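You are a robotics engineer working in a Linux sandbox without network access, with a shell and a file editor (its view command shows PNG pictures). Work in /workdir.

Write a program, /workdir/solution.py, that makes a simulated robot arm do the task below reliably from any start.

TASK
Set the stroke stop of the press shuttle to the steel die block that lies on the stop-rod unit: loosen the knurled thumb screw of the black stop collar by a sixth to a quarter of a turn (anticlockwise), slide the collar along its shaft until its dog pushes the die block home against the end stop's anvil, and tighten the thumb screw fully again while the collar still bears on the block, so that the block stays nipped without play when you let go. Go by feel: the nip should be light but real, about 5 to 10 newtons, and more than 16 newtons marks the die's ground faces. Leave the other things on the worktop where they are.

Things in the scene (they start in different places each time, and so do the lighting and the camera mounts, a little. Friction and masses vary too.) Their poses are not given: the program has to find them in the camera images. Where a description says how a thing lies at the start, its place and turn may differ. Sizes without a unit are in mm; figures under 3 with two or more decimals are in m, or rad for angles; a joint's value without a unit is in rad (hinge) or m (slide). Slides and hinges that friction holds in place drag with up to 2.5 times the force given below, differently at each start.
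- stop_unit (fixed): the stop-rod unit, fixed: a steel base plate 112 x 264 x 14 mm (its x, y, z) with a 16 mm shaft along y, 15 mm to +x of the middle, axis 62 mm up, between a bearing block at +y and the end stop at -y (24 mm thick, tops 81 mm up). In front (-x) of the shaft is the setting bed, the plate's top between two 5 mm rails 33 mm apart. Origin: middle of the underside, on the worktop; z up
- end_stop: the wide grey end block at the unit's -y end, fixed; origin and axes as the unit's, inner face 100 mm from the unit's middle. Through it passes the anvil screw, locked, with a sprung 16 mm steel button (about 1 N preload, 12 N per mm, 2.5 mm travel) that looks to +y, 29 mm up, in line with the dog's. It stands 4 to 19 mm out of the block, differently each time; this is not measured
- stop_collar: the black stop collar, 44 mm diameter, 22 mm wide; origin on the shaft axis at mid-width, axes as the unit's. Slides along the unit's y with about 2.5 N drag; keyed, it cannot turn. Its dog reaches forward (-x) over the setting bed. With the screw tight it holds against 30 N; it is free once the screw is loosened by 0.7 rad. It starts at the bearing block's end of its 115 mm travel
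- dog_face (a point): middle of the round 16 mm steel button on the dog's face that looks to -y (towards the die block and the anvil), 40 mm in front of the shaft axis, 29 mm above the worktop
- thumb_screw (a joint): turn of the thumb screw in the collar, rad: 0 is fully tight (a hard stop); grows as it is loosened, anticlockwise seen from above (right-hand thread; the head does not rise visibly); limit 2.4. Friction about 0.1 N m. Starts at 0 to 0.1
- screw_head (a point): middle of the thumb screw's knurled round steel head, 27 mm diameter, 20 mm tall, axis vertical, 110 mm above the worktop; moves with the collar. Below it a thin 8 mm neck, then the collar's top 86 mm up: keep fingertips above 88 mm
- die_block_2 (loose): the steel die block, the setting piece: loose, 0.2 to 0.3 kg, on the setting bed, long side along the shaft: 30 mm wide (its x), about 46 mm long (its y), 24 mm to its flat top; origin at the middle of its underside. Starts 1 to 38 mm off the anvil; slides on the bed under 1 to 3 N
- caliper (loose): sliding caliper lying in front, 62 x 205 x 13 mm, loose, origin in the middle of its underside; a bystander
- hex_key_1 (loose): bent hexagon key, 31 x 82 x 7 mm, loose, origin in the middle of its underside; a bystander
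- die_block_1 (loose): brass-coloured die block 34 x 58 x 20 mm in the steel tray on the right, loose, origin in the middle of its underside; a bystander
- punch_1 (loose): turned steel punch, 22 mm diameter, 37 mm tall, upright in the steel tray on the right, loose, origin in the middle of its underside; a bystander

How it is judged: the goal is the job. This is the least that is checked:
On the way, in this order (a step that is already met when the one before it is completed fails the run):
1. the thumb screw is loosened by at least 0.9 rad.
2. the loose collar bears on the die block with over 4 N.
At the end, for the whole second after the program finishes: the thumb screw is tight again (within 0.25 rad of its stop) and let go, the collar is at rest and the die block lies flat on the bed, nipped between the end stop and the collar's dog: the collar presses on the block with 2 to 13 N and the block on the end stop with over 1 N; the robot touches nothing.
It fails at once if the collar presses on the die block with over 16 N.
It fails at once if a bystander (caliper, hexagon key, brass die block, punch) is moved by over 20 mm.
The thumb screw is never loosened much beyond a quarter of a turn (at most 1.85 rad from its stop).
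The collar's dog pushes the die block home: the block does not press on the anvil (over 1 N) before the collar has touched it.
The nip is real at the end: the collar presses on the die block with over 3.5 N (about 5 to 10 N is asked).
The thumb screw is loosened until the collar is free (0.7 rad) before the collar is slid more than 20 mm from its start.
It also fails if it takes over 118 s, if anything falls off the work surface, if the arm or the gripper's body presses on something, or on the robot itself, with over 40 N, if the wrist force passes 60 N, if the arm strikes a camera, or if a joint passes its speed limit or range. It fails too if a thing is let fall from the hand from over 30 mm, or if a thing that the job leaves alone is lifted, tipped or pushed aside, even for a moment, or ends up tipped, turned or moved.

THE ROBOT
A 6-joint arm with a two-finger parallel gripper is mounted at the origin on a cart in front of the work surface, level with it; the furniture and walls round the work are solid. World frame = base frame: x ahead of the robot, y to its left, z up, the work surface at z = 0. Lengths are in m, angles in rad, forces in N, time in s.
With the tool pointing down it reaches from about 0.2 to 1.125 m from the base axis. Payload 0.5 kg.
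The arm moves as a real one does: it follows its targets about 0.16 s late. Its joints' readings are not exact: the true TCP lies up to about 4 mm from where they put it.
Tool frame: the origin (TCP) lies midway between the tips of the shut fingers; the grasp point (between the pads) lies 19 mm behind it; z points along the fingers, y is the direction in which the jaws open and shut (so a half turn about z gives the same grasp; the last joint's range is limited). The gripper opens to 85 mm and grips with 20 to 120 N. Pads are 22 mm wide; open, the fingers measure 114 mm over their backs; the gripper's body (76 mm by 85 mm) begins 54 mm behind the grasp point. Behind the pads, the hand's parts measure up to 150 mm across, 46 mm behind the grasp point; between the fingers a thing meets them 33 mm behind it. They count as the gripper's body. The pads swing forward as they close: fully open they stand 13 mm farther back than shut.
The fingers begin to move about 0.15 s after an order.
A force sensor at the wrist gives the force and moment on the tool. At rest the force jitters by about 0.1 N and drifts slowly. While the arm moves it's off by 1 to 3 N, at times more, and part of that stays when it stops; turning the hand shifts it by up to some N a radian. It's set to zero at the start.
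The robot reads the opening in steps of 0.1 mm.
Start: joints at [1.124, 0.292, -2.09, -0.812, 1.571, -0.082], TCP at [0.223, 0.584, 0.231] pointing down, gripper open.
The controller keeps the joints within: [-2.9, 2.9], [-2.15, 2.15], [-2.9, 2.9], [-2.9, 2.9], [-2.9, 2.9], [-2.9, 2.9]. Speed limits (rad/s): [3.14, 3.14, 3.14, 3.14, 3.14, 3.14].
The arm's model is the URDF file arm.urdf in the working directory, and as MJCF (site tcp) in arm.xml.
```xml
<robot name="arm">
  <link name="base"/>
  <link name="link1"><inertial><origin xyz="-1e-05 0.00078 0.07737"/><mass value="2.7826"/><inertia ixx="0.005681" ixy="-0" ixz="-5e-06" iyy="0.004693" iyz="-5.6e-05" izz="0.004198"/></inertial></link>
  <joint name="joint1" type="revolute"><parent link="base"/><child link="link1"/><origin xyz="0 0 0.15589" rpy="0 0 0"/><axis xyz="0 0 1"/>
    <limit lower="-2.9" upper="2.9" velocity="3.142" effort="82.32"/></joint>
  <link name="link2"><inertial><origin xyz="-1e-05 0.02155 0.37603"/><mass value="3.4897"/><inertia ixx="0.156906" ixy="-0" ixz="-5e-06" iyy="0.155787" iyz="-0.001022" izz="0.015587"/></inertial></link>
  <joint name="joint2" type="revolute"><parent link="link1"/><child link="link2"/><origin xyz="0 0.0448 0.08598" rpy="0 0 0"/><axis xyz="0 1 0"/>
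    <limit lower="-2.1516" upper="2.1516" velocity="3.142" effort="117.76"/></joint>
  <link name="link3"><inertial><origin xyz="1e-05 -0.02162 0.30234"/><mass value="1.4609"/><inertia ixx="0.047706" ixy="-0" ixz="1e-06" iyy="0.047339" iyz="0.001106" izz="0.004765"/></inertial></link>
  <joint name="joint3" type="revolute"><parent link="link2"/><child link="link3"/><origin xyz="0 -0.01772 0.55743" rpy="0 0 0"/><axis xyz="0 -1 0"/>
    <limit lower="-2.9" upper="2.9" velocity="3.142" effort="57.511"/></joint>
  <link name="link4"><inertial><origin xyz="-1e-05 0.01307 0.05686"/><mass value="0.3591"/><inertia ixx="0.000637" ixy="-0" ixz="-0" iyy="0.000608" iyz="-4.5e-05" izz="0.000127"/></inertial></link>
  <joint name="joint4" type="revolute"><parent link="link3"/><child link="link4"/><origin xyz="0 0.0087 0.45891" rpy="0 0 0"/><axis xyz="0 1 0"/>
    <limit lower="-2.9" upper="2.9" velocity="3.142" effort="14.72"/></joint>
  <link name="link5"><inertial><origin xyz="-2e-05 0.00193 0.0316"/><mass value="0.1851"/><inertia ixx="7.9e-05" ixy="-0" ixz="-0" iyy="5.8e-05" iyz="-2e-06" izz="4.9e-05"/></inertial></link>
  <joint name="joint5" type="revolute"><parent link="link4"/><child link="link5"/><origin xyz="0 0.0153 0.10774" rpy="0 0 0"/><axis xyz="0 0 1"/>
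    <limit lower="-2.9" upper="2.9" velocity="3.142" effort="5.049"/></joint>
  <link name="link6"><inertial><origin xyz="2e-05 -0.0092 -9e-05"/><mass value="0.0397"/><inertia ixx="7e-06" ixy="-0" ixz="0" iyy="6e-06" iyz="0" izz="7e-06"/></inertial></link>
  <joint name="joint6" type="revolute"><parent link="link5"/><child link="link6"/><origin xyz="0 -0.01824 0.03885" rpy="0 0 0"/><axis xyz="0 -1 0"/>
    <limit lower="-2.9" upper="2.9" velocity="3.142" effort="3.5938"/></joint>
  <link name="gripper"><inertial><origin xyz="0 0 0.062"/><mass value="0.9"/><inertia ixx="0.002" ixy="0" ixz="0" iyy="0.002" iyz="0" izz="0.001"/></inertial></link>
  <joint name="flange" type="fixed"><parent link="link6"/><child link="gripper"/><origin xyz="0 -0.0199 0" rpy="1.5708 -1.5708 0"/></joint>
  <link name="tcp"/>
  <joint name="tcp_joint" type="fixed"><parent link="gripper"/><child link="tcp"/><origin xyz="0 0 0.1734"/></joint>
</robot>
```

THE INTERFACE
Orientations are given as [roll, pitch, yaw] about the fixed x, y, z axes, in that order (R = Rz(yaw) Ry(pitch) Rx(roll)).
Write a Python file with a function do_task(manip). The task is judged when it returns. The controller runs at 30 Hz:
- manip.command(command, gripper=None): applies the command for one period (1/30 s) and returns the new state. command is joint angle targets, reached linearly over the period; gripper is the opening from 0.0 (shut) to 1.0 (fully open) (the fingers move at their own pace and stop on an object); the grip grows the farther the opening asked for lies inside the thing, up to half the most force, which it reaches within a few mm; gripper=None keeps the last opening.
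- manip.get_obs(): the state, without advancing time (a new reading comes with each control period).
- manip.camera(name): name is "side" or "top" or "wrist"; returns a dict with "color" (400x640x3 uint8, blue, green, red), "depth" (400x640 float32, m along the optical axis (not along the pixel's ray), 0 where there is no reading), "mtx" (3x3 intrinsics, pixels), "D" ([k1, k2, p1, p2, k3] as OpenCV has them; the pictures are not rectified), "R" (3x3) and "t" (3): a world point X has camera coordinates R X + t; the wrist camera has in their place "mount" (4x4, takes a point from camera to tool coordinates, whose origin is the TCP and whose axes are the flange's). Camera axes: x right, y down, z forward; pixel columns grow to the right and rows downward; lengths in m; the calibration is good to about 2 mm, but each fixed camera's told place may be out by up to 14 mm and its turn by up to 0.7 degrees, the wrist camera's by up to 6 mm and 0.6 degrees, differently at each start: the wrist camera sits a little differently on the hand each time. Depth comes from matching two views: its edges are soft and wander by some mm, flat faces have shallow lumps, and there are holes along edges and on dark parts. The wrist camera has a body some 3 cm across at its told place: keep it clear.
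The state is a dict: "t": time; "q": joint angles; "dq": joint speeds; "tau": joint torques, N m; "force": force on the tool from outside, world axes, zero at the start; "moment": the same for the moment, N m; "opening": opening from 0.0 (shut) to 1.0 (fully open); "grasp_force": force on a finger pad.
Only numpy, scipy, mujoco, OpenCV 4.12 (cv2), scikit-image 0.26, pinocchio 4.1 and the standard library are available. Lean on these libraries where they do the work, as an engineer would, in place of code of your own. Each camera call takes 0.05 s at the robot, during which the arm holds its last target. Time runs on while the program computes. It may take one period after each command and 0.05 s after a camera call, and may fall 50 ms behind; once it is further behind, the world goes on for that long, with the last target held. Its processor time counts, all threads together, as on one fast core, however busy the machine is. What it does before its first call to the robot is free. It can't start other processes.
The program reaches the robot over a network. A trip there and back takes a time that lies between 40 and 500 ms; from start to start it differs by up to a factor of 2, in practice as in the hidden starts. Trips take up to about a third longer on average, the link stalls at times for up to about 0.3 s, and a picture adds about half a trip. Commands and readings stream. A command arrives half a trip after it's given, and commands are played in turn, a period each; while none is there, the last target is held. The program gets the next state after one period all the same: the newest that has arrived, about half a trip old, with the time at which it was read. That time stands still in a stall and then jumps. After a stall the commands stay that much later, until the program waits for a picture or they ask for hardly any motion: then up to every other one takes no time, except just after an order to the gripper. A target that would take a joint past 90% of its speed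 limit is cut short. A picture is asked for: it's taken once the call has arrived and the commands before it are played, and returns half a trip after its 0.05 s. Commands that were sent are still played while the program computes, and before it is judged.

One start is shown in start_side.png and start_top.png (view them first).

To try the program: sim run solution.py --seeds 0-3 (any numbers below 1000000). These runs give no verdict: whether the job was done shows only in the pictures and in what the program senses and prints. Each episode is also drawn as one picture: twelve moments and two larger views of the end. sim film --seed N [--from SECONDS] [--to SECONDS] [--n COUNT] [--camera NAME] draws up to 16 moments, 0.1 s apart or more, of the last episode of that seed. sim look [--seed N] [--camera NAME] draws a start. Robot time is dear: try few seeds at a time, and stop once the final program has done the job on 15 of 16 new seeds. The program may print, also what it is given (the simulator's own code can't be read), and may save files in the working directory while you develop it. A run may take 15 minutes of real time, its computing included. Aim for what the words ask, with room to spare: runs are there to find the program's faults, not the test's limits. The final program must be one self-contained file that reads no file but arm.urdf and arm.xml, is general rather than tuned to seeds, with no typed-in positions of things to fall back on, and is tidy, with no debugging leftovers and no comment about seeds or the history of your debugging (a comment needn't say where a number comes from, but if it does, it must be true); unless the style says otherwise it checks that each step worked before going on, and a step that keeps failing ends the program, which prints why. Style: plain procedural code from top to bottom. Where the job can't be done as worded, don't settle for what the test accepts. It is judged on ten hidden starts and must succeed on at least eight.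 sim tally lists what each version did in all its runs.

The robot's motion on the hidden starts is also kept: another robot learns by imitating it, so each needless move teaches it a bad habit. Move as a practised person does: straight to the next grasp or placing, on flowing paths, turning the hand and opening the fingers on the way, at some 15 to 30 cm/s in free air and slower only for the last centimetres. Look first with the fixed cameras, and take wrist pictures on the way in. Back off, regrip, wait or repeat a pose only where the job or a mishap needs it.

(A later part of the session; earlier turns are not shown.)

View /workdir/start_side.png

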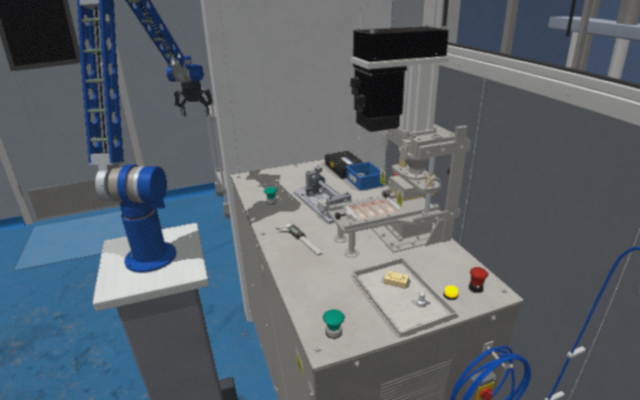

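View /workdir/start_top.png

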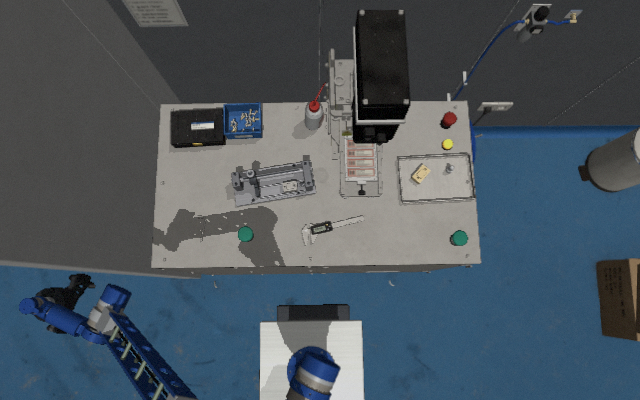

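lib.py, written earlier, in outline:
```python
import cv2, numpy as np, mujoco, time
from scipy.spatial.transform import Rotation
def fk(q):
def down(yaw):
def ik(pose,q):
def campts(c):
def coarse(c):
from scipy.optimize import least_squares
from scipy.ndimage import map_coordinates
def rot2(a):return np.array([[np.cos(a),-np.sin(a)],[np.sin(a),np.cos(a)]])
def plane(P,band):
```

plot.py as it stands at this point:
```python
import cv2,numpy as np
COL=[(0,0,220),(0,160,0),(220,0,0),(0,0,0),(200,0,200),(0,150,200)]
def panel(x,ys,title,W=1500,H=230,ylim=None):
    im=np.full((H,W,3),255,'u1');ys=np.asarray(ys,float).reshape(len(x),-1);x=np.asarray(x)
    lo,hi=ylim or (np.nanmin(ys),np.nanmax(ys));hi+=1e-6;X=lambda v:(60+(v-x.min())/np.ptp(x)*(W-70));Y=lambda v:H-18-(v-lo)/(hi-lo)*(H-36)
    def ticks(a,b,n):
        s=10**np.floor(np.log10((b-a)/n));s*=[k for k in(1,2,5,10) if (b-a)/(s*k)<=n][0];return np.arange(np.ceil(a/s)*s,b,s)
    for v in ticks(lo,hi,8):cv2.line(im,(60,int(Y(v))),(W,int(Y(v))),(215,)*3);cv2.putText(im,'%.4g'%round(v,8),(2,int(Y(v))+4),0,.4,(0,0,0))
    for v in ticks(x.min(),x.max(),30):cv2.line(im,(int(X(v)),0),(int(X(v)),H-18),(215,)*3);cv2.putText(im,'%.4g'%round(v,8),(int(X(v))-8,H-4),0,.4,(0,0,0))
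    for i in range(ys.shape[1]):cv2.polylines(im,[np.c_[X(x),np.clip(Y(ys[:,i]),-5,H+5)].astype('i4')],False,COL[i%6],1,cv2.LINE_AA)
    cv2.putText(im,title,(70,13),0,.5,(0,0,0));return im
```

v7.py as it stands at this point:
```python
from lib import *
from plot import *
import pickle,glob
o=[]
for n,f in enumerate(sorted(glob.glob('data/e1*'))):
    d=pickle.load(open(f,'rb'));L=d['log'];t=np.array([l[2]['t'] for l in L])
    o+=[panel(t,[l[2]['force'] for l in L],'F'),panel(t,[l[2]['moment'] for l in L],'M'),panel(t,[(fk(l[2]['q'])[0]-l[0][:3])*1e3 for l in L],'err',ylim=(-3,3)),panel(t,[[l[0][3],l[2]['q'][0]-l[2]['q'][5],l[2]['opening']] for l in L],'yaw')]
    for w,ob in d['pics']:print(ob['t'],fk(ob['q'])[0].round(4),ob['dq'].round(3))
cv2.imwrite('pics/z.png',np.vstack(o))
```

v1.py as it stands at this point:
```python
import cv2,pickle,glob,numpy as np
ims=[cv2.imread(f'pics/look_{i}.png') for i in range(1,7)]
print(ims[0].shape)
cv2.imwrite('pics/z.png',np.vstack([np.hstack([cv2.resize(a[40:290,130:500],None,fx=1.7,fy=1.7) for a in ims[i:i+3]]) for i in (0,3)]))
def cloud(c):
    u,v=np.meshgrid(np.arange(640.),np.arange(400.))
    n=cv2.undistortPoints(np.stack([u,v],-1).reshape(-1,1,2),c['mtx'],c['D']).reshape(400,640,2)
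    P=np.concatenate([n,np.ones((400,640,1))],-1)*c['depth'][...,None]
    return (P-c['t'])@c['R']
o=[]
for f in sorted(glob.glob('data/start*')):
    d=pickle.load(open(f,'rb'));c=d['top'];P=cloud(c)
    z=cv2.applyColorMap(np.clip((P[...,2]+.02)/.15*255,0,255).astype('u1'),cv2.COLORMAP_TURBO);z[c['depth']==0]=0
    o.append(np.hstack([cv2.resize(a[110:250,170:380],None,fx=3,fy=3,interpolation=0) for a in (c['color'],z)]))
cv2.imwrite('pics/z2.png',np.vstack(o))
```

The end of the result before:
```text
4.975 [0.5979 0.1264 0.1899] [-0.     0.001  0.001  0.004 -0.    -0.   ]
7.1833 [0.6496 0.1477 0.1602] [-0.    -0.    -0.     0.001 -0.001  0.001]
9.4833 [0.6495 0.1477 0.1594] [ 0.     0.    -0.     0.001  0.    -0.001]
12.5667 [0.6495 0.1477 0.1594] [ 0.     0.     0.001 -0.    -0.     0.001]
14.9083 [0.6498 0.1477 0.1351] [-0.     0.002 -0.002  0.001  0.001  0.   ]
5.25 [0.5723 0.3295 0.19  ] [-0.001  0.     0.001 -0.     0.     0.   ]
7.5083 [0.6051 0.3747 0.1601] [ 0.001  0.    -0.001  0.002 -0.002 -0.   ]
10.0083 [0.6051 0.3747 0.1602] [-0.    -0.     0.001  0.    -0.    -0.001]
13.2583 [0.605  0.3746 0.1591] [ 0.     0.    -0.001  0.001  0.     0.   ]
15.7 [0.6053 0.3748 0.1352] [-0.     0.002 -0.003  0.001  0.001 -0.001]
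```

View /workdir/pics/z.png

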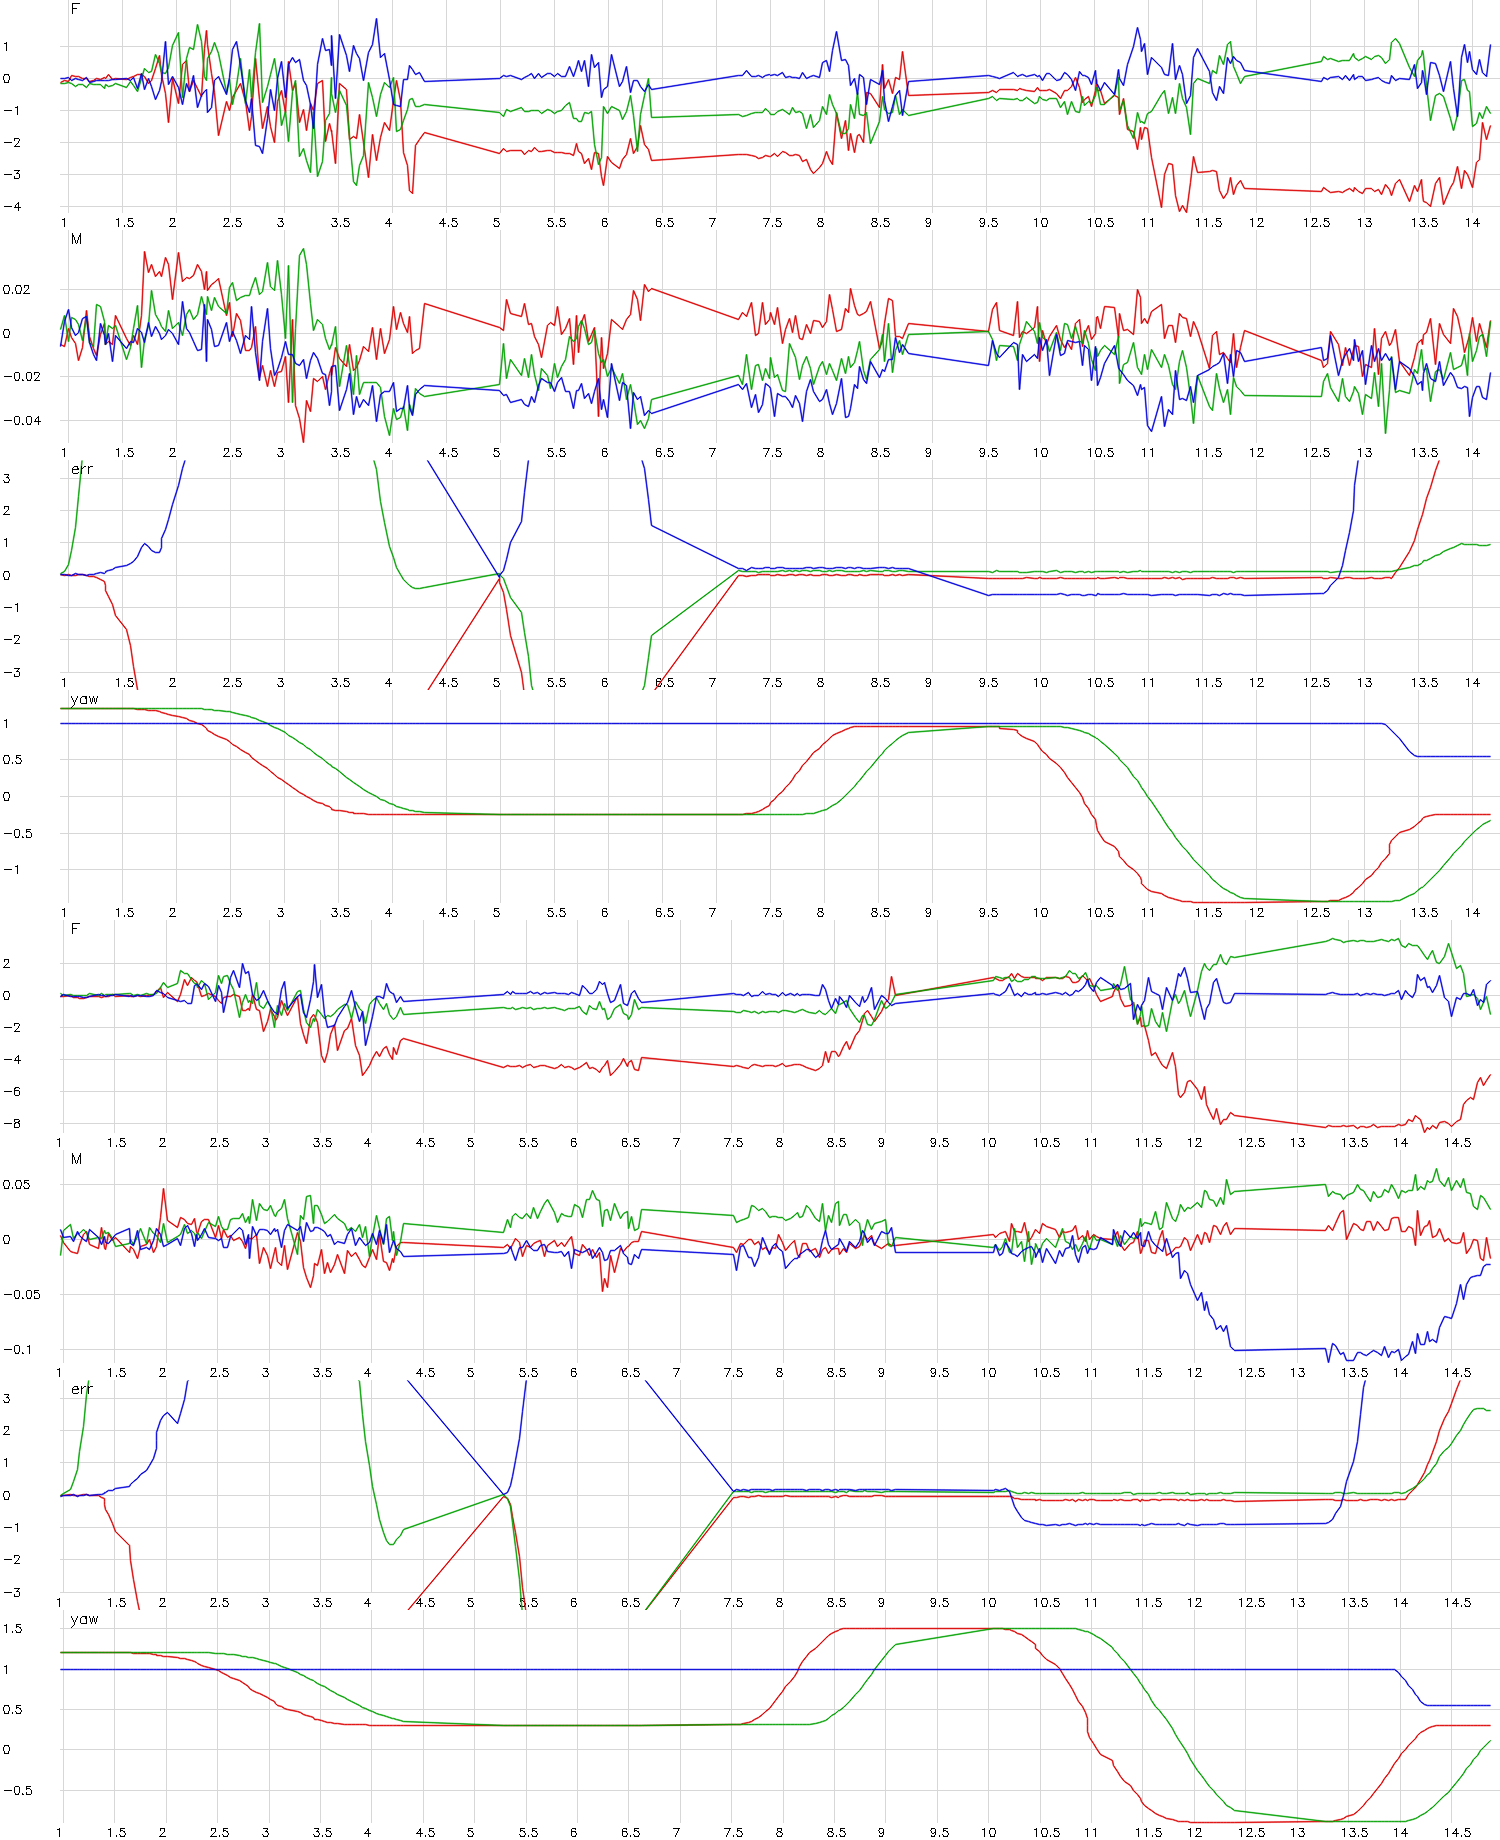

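```bash
cd /workdir; python3 -c "
import pickle,glob
d=pickle.load(open(sorted(glob.glob('data/e1*'))[1],'rb'))
for w,o in d['pics']:print(w['mount'][:3].ravel().round(4))"
cat > exp2.py <<'E'
exec(open('lib.py').read())
import pickle
def do_task(manip):
    log=[];pics=[];marks=[];name='data/e2_%d.pkl'%int(time.time()*1000);D=dict(log=log,pics=pics,marks=marks)
    try:run(manip,log,pics,marks,D)
    finally:pickle.dump(D,open(name,'wb'))
def run(manip,log,pics,marks,D):
    top=manip.camera('top');o=manip.get_obs();r,c,a=coarse(top);print(r,c,a)
    S={'q':o['q'].copy()};p,R=fk(o['q']);S['pose']=np.r_[p,np.arctan2(R[1,0],R[0,0])];y0=S['pose'][3]
    def send(pose,g=None):
        S['q']=ik(pose,S['q']);S['pose']=pose;o=manip.command(S['q'],g);log.append((pose,S['q'],o));return o
    def move(goal,T,via=None,g=None):
        p0=S['pose'];via=(p0+goal)/2 if via is None else via;n=int(T*30)
        for i in range(1,n+1):
            u=i/n;s=u**3*(10-15*u+6*u*u);send((1-s)**2*p0+2*s*(1-s)*via+s*s*goal,g)
    def hold(T,g=None):
        for _ in range(int(T*30)):send(S['pose'],g)
    def pic():
        hold(.3);w=manip.camera('wrist');pics.append((w,manip.get_obs()));return pics[-1]
    U=lambda x,y,z,yaw:np.r_[c+rot2(a)@[x,y],z,a+yaw]
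    h=U(-.015,.045,.17,0)
    move(h,2.8,np.r_[S['pose'][0],h[1],.23,S['pose'][3]],g=.55)
    h,a,info,V=fine(*pic(),c,a);print(h,a,info);D['unit']=(h,a)
    lane=V[abs(V[:,0]+.04)<.005];A=lane[(lane[:,2]>.024)&(lane[:,2]<.034)&(lane[:,1]<info['block'][0]/1e3-.05)];anv=np.percentile(A[:,1],90);print(anv)
    g=np.r_[h[:2],.096,a];move(g,1.2,np.r_[h[:2],.15,a]);pic();hold(.3)
    f0=np.mean([l[2]['force'] for l in log[-9:]],0);b=complex(*f0[:2])/(np.exp(1j*a)-np.exp(1j*y0));D['b']=(b,y0)
    def F(o):
        z=complex(*o['force'][:2])-b*(np.exp(1j*(o['q'][0]-o['q'][5]))-np.exp(1j*y0));return np.array([z.real,z.imag])@rot2(a)
    ex=np.r_[rot2(a)[:,0],0,0];ey=np.r_[rot2(a)[:,1],0,0];ew=np.r_[0,0,0,1.]
    hold(1.5,.2)
    for e in(ex,ey):
        move(g+e*.001,.8);hold(.4);move(g-e*.001,1.2);hold(.4);move(g,.8);hold(.4)
    move(g+1.2*ew,1.6);hold(1.2)
    s=-anv-.046-.013
    move(S['pose']-ey*(s-.005),3.5);hold(.8)
    for i in range(330):
        o=send(S['pose']-ey*.001*DT)
        if F(o)[1]>12:break
    hold(1.5);move(S['pose']+ey*.0005,.6);hold(1)
    move(S['pose']-1.35*ew,2.5);hold(1.2);hold(1,.55);pic()
    move(U(-.015,-.02,.17,0),1.5,S['pose']+[0,0,.07,0]);pic()
E
cat > v8.py <<'E'
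from lib import *
from plot import *
import pickle,glob,sys
f=sorted(glob.glob('data/e2*'))[int(sys.argv[1])]
d=pickle.load(open(f,'rb'));L=d['log'][85:];t=np.array([l[2]['t'] for l in L]);h,a=d['unit'];b,y0=d['b'];R=Rotation.from_euler('z',a).as_matrix()
def F(o):
    z=complex(*o['force'][:2])-b*(np.exp(1j*(o['q'][0]-o['q'][5]))-np.exp(1j*y0));return np.array([z.real,z.imag,o['force'][2]])@R
h=np.r_[h[:2],.096]
P=np.array([(fk(l[2]['q'])[0]-h)@R*1e3 for l in L]);C=np.array([(l[0][:3]-h)@R*1e3 for l in L]);ym=C[:,1].min()
o=[panel(t,[F(l[2]) for l in L],'F',H=400),panel(t,[l[2]['moment']@R for l in L],'M'),panel(t,np.c_[P,C],'pos',ylim=(-2,2),H=300),panel(t,np.c_[P[:,1],C[:,1]],'pos',ylim=(ym-1,ym+7),H=300),panel(t,[[l[0][3]-a,l[2]['q'][0]-l[2]['q'][5]-a,l[2]['opening'],l[2]['grasp_force']/50] for l in L],'yaw')]
cv2.imwrite('pics/z.png',np.vstack(o))
cv2.imwrite('pics/z2.png',np.vstack([np.hstack([w['color'] for w,_ in d['pics'][i:i+2]]) for i in range(0,len(d['pics'])-1,2)]))
E
sim run exp2.py --seeds 2; python3 v8.py -1
```

View /workdir/pics/z.png

```text
[ 2.000e-04 -9.616e-01 -2.744e-01  7.020e-02  1.000e+00  2.000e-04
 -2.000e-04  4.400e-03  2.000e-04 -2.744e-01  9.616e-01 -1.428e-01]
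[ 2.000e-04 -9.616e-01 -2.744e-01  7.020e-02  1.000e+00  2.000e-04
 -2.000e-04  4.400e-03  2.000e-04 -2.744e-01  9.616e-01 -1.428e-01]
[ 2.000e-04 -9.616e-01 -2.744e-01  7.020e-02  1.000e+00  2.000e-04
 -2.000e-04  4.400e-03  2.000e-04 -2.744e-01  9.616e-01 -1.428e-01]
[ 2.000e-04 -9.616e-01 -2.744e-01  7.020e-02  1.000e+00  2.000e-04
 -2.000e-04  4.400e-03  2.000e-04 -2.744e-01  9.616e-01 -1.428e-01]
[ 2.000e-04 -9.616e-01 -2.744e-01  7.020e-02  1.000e+00  2.000e-04
 -2.000e-04  4.400e-03  2.000e-04 -2.744e-01  9.616e-01 -1.428e-01]
seed 2: ran (47.79 s, 0.5 s of it while the program computed)
  peaks (forces smoothed over 0.04 s; joint_speed as a share of its limit): {'wrist_N': 29.86, 'joint_speed': 0.42}
  printed:
    0.010302633 [0.62 0.09] -0.24159265358980342
    [0.63493936 0.13872458 0.12016308] -0.26156610544171255 {'pads': array([  7.12,  23.52,   7.55, -23.36]), 'tilt': array([-0.0054, -0.0011]), 'dz': np.float64(-2.1), 'sc': np.float64(0.73), 'shaft': array([-0.6, 20. , 62. ]), 'block': array([ -79.2,  -95.9, -122.3]), 'end': array([-160.3, -180.6])}
    -0.15165678299428906
seed 2 drawn, picture: /workdir/pics/film_7_2.png
1 run
```

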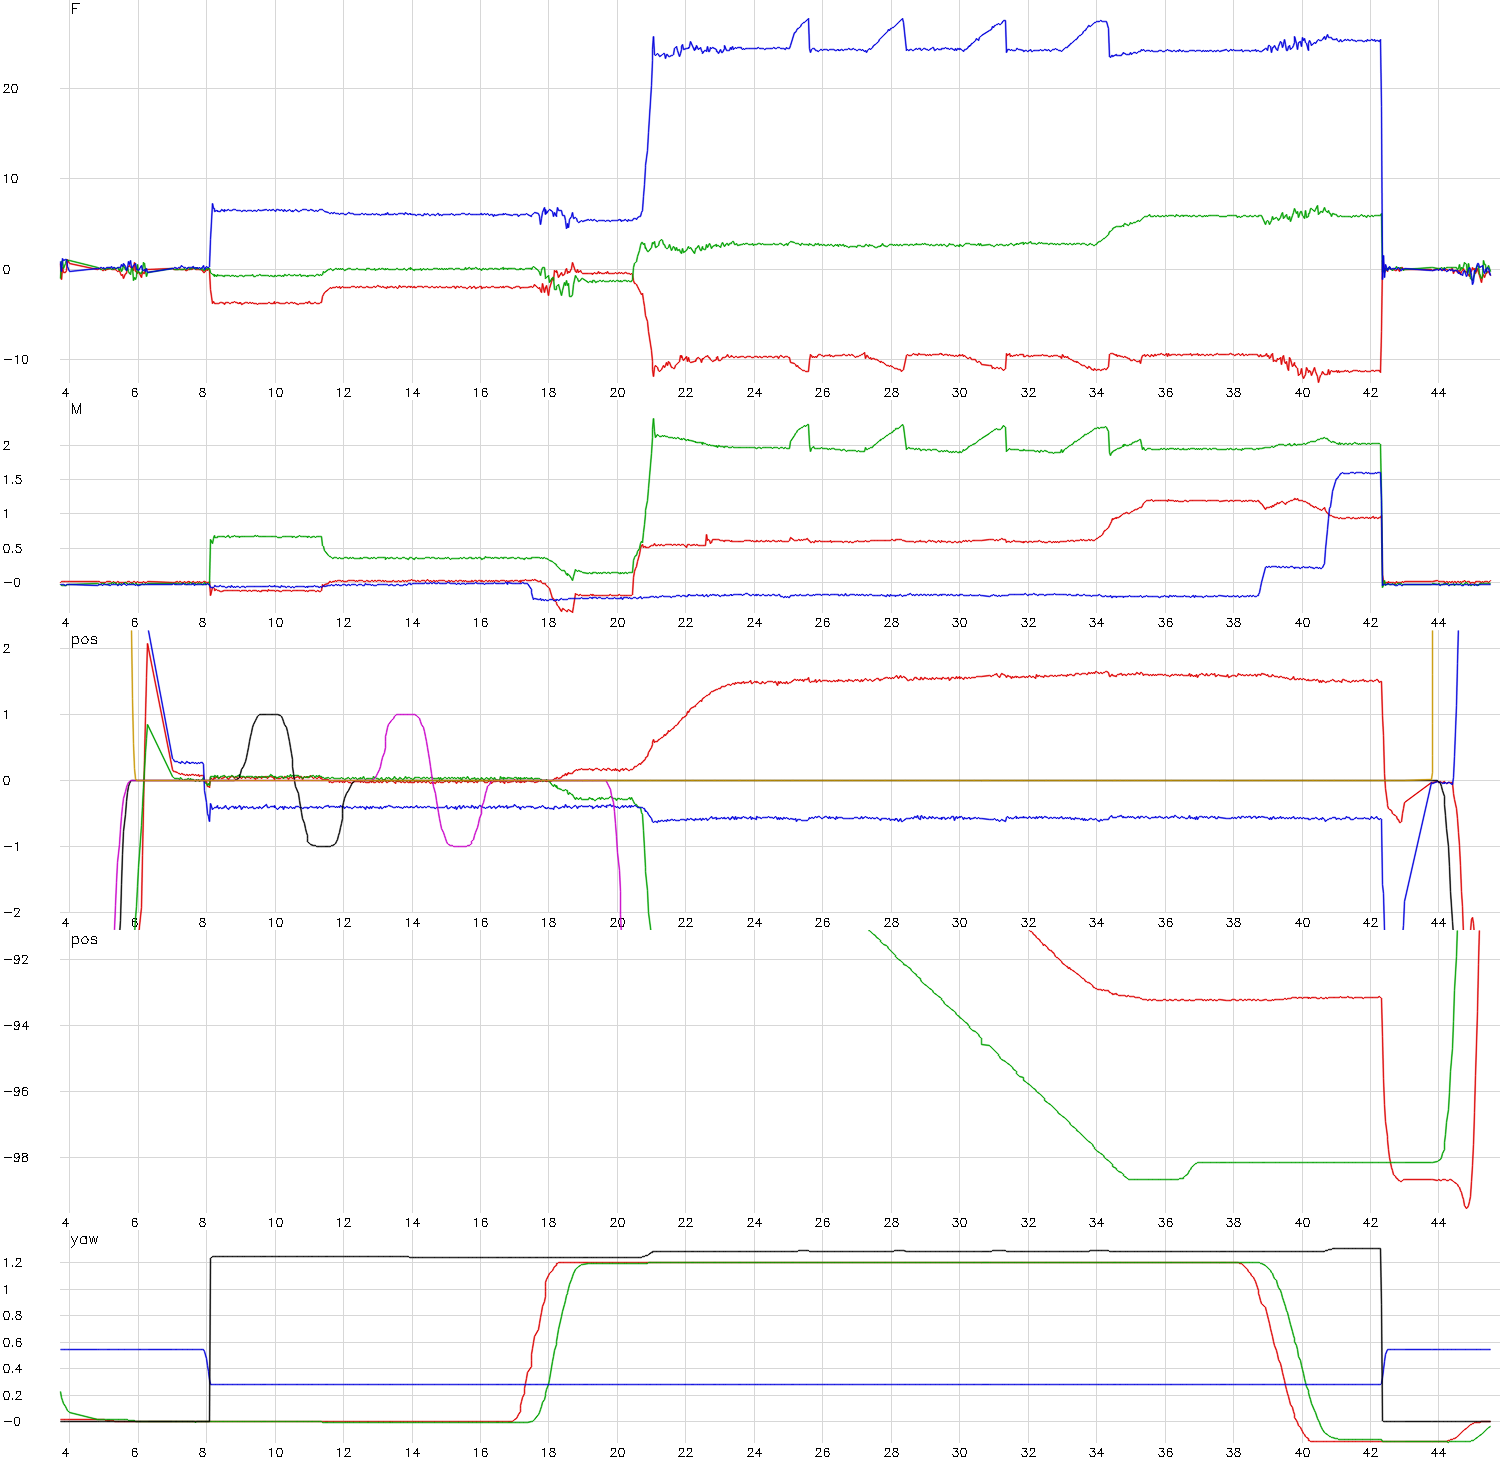

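```bash
cd /workdir; cat > v9.py <<'E'
from lib import *
from plot import *
import pickle,glob,sys
f=sorted(glob.glob('data/e2*'))[int(sys.argv[1])]
d=pickle.load(open(f,'rb'));L=d['log'];t=np.array([l[2]['t'] for l in L]);b,y0=d['b']
Q=np.array([l[2]['q'] for l in L]);QC=np.array([l[1] for l in L]);TAU=np.array([l[2]['tau'] for l in L]);G=[];X=[];J=np.zeros((6,6))
for l in L:
    o=l[2];DATA.qpos[:]=o['q'];mujoco.mj_forward(MODEL,DATA);G.append(DATA.qfrc_bias.copy());mujoco.mj_jacSite(MODEL,DATA,J[:3],J[3:],0)
    z=complex(*o['force'][:2])-b*(np.exp(1j*(o['q'][0]-o['q'][5]))-np.exp(1j*y0));X.append(J[:3].T@[z.real,z.imag,o['force'][2]])
G=np.array(G);X=np.array(X);print(J.round(3),Q[-100])
E=np.r_[np.zeros((17,6)),QC[:-17]-Q[17:]]*1e3
o=[]
for j in range(4):
    o+=[panel(t,E[:,j],'e%d mrad'%(j+1),ylim=(-10,10),H=220),panel(t,np.c_[TAU[:,j]-G[:,j],-X[:,j],TAU[:,j]-G[:,j]+X[:,j]],'tau-g, -JtF, resid',H=250)]
cv2.imwrite('pics/z.png',np.vstack(o))
E
python3 v9.py -1
```

View /workdir/pics/z.png

View /workdir/pics/z2.png

```text
[[-0.068 -0.074  0.593 -0.211 -0.006  0.   ]
 [ 0.602 -0.002  0.016 -0.006  0.211 -0.   ]
 [ 0.    -0.604  0.401 -0.147 -0.     0.   ]
 [ 0.    -0.027  0.027 -0.027  1.     0.   ]
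 [ 0.     1.    -1.     1.     0.027 -0.   ]
 [ 1.     0.     0.    -0.     0.    -1.   ]] [-0.00698665  0.52096477 -2.20127849 -1.15645958  1.57802145  0.38541793]
```

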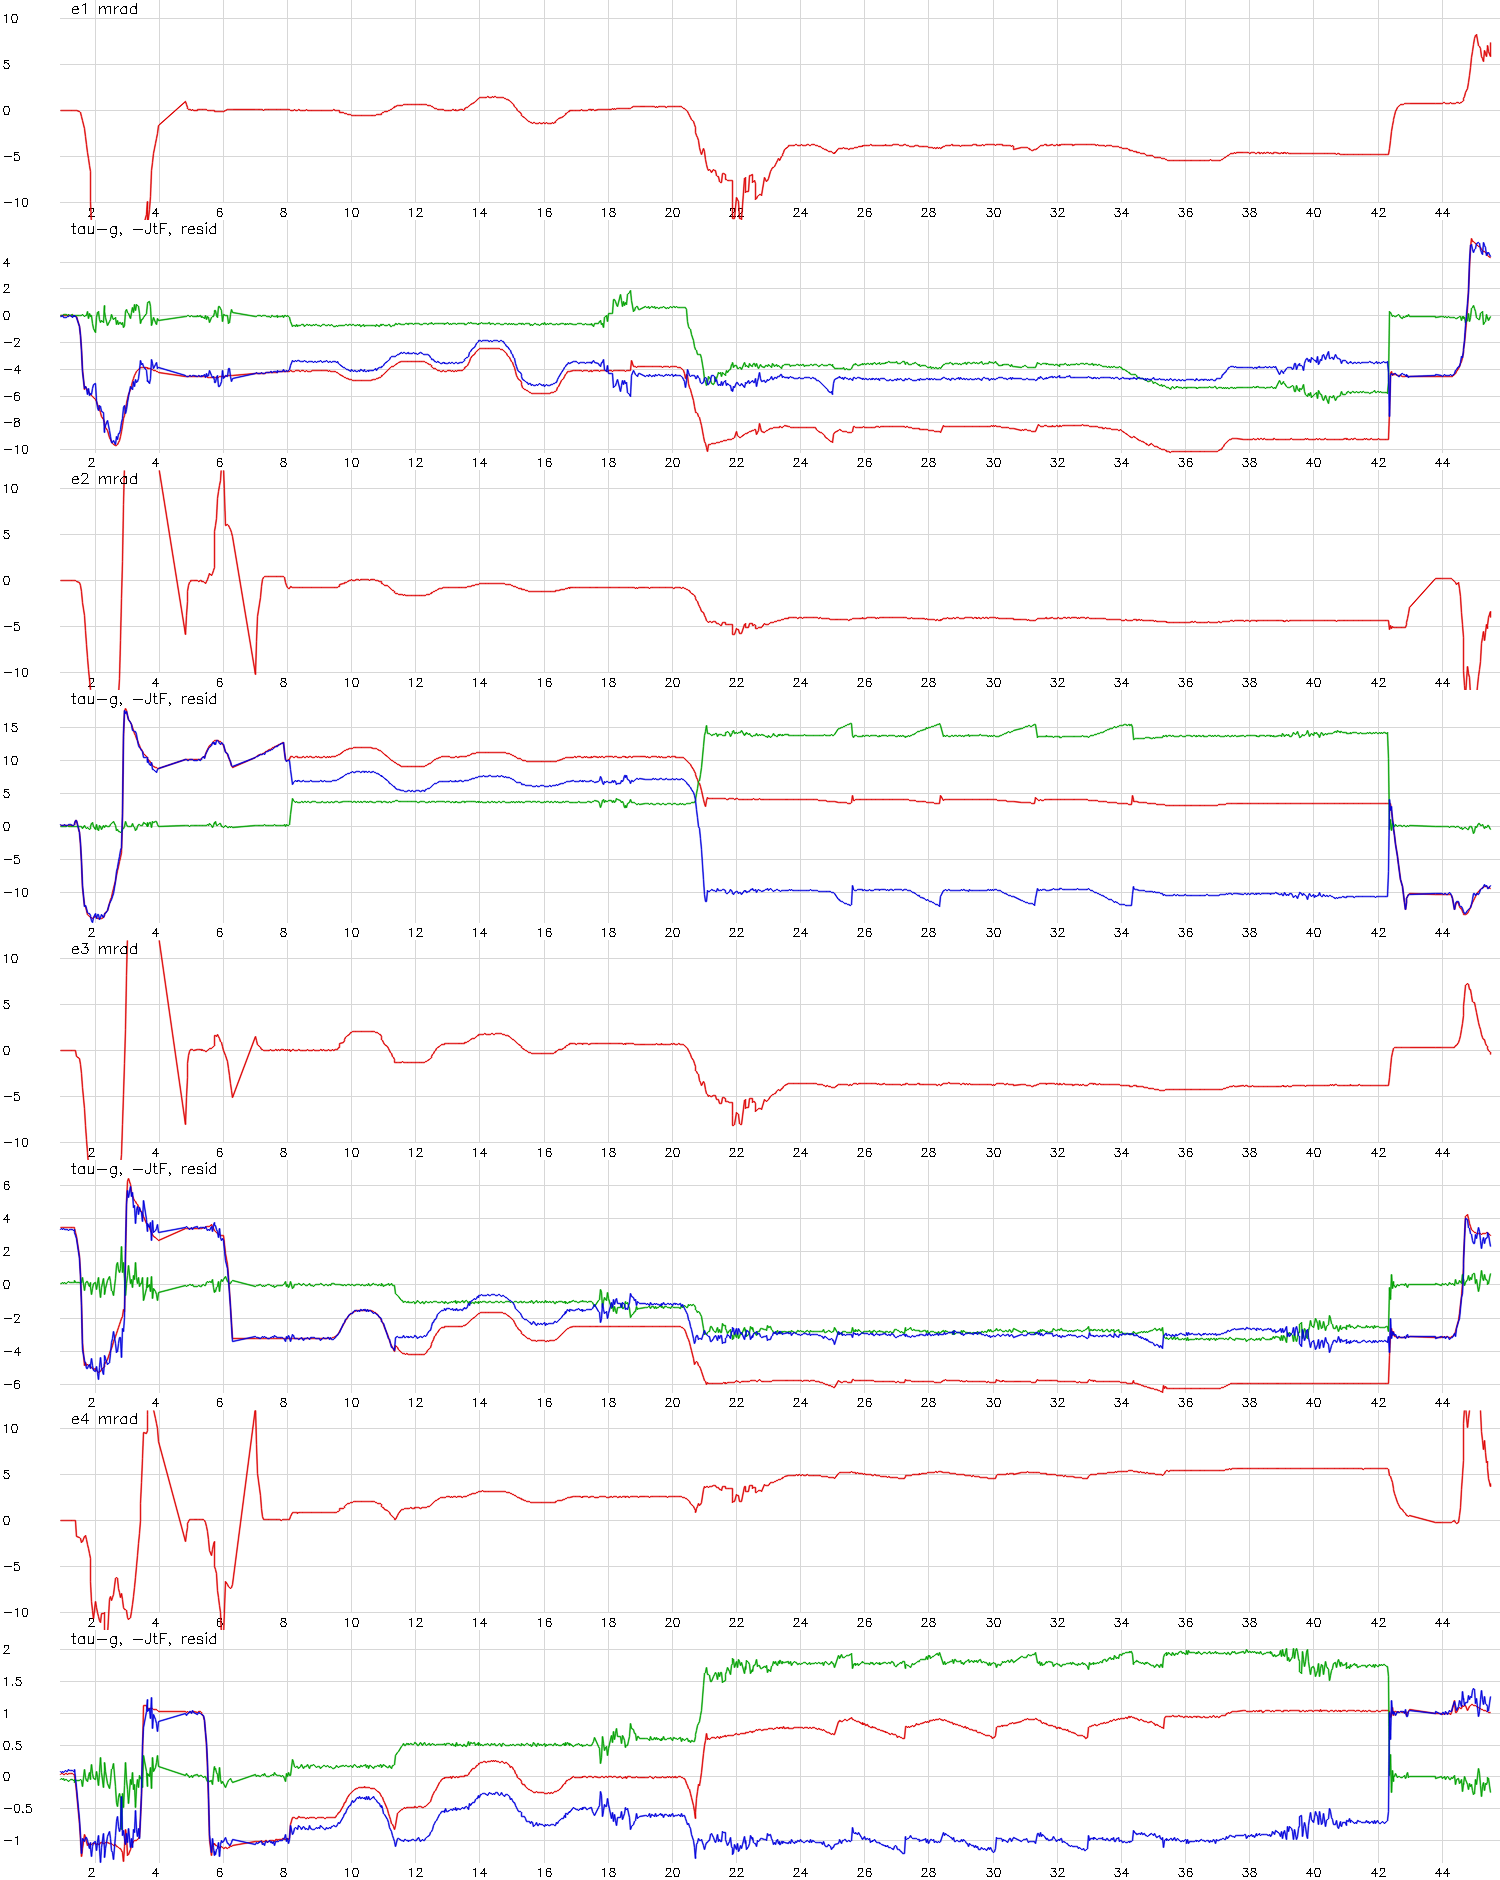

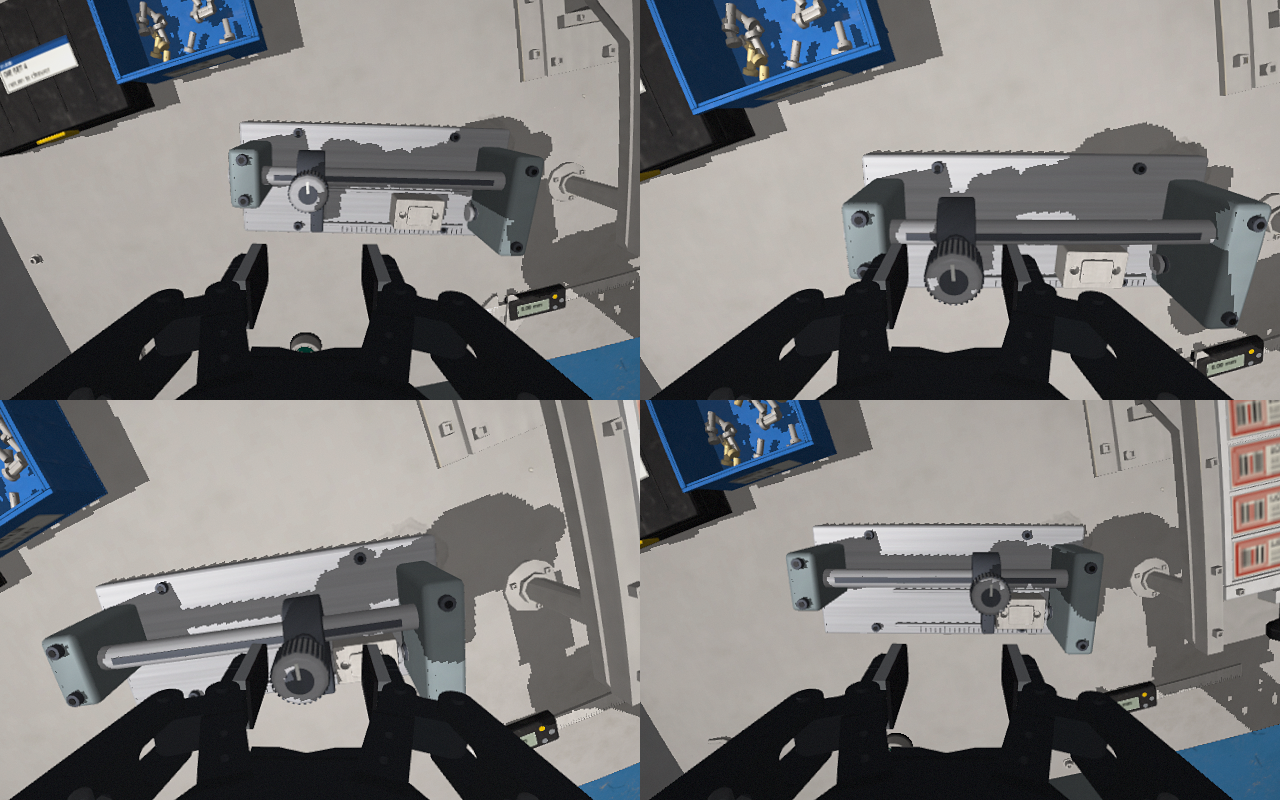

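```bash
cd /workdir; cat > v10.py <<'E'
exec(open('v9.py').read().split('E=np.r_')[0])
for t0,t1 in((8.5,17),(24,38)):
  k=np.where((t>t0)&(t<t1))[0]
  for j in range(6):
    best=min(((lambda r:(r[1][0] if len(r[1]) else 9,lag,r[0]))(np.linalg.lstsq(np.c_[QC[k-lag,j]-Q[k,j],np.ones(len(k))],(TAU-G)[k,j],rcond=None)) for lag in range(10,26)),key=lambda r:r[0]);print(j+1,best)
E=np.r_[np.zeros((19,6)),QC[:-19]-Q[19:]]*1e3
o=[]
for j in (4,5):
    o+=[panel(t,E[:,j],'e%d mrad'%(j+1),ylim=(-20,20),H=220),panel(t,np.c_[TAU[:,j]-G[:,j],-X[:,j],TAU[:,j]-G[:,j]+X[:,j]],'tau-g, -JtF, resid',H=250)]
k=(t>39.5)&(t<42);o.append(panel((Q[k,0]-Q[k,5]-d['unit'][1]),np.array([l[2]['moment'][2] for l in L])[k],'Mz vs yaw'))
cv2.imwrite('pics/z.png',np.vstack(o))
h,a=d['unit']
for w,ob in d['pics'][:2]:
    r=fine(w,ob,h[:2]-rot2(a)@[.015,.06],a,.011);print((r[0]-fk(d['pics'][1][1]['q'])[0])[:2]@rot2(a)*1e3,r[2])
for f in sorted(glob.glob('data/e1*')):
    L=pickle.load(open(f,'rb'))['pics']
    for w,o in L:DATA.qpos[:]=o['q'];mujoco.mj_forward(MODEL,DATA);print((o['tau']-DATA.qfrc_bias).round(2))
E
python3 v10.py -1
```

View /workdir/pics/z.png

```text
[[-0.068 -0.074  0.593 -0.211 -0.006  0.   ]
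 [ 0.602 -0.002  0.016 -0.006  0.211 -0.   ]
 [ 0.    -0.604  0.401 -0.147 -0.     0.   ]
 [ 0.    -0.027  0.027 -0.027  1.     0.   ]
 [ 0.     1.    -1.     1.     0.027 -0.   ]
 [ 1.     0.     0.    -0.     0.    -1.   ]] [-0.00698665  0.52096477 -2.20127849 -1.15645958  1.57802145  0.38541793]
1 (np.float64(0.9352322460323239), 15, array([1194.52287251,   -4.11512627]))
2 (np.float64(0.812742099309101), 16, array([1661.0072369 ,   11.86681761]))
3 (np.float64(2.2740704918908725), 17, array([780.19224577,  -3.09323119]))
4 (np.float64(0.1490955994477466), 18, array([373.03174161,  -0.93750414]))
5 (np.float64(0.012006397133464847), 19, array([20.9662931 , -0.04476968]))
6 (np.float64(0.02706216644634195), 18, array([145.22403974,   0.2038003 ]))
1 (np.float64(4.6552187746371905), 16, array([1155.45074365,   -3.79553722]))
2 (np.float64(7.17066907838823), 15, array([1780.12826698,   11.35843251]))
3 (np.float64(0.5964547603880931), 16, array([782.49984742,  -2.87181679]))
4 (np.float64(0.0751748094508833), 20, array([383.41697411,  -1.10783234]))
5 (np.float64(0.042963337595988374), 10, array([134.57663894,  -0.28274268]))
6 (np.float64(0.04478948237782076), 18, array([121.33572681,   0.14735426]))
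[ 0.82400194 -0.00923801] {'pads': array([  7.12,  23.52,   7.55, -23.36]), 'tilt': array([-0.0056, -0.0012]), 'dz': np.float64(-2.1), 'sc': np.float64(0.73), 'shaft': array([-0.5,  0. , 62. ]), 'block': array([ -79.2,  -96.4, -122.3]), 'end': array([-160.3, -180.6])}
[-0.06999061 -0.15877896] {'pads': array([  6.98,  23.57,   7.39, -23.4 ]), 'tilt': array([-0.005 , -0.0009]), 'dz': np.float64(-1.4), 'sc': np.float64(0.81), 'shaft': array([-0.4, -0.8, 62. ]), 'block': array([ -78.1,  -96.4, -122.6]), 'end': array([-159.9, -180.3])}
[-4.63 10.03  3.4   1.03 -0.02  0.21]
[ 4.05 10.73  3.4  -1.03 -0.03  0.22]
[ 2.95  8.74  3.37 -1.05 -0.04 -0.21]
[ 1.79 -0.18  3.37 -1.04 -0.05  0.2 ]
[ 0.67 10.17 -3.25 -1.16 -0.05 -0.2 ]
[-4.510e+00  1.017e+01  3.410e+00  1.030e+00 -1.000e-02  1.900e-01]
[ 3.95 10.26  3.4  -1.03 -0.03  0.21]
[ 2.81 12.57  3.42 -1.05 -0.05 -0.2 ]
[ 1.61  2.67  3.42 -1.05 -0.07  0.21]
[ 0.52 10.24 -3.29 -1.11 -0.06 -0.21]
```

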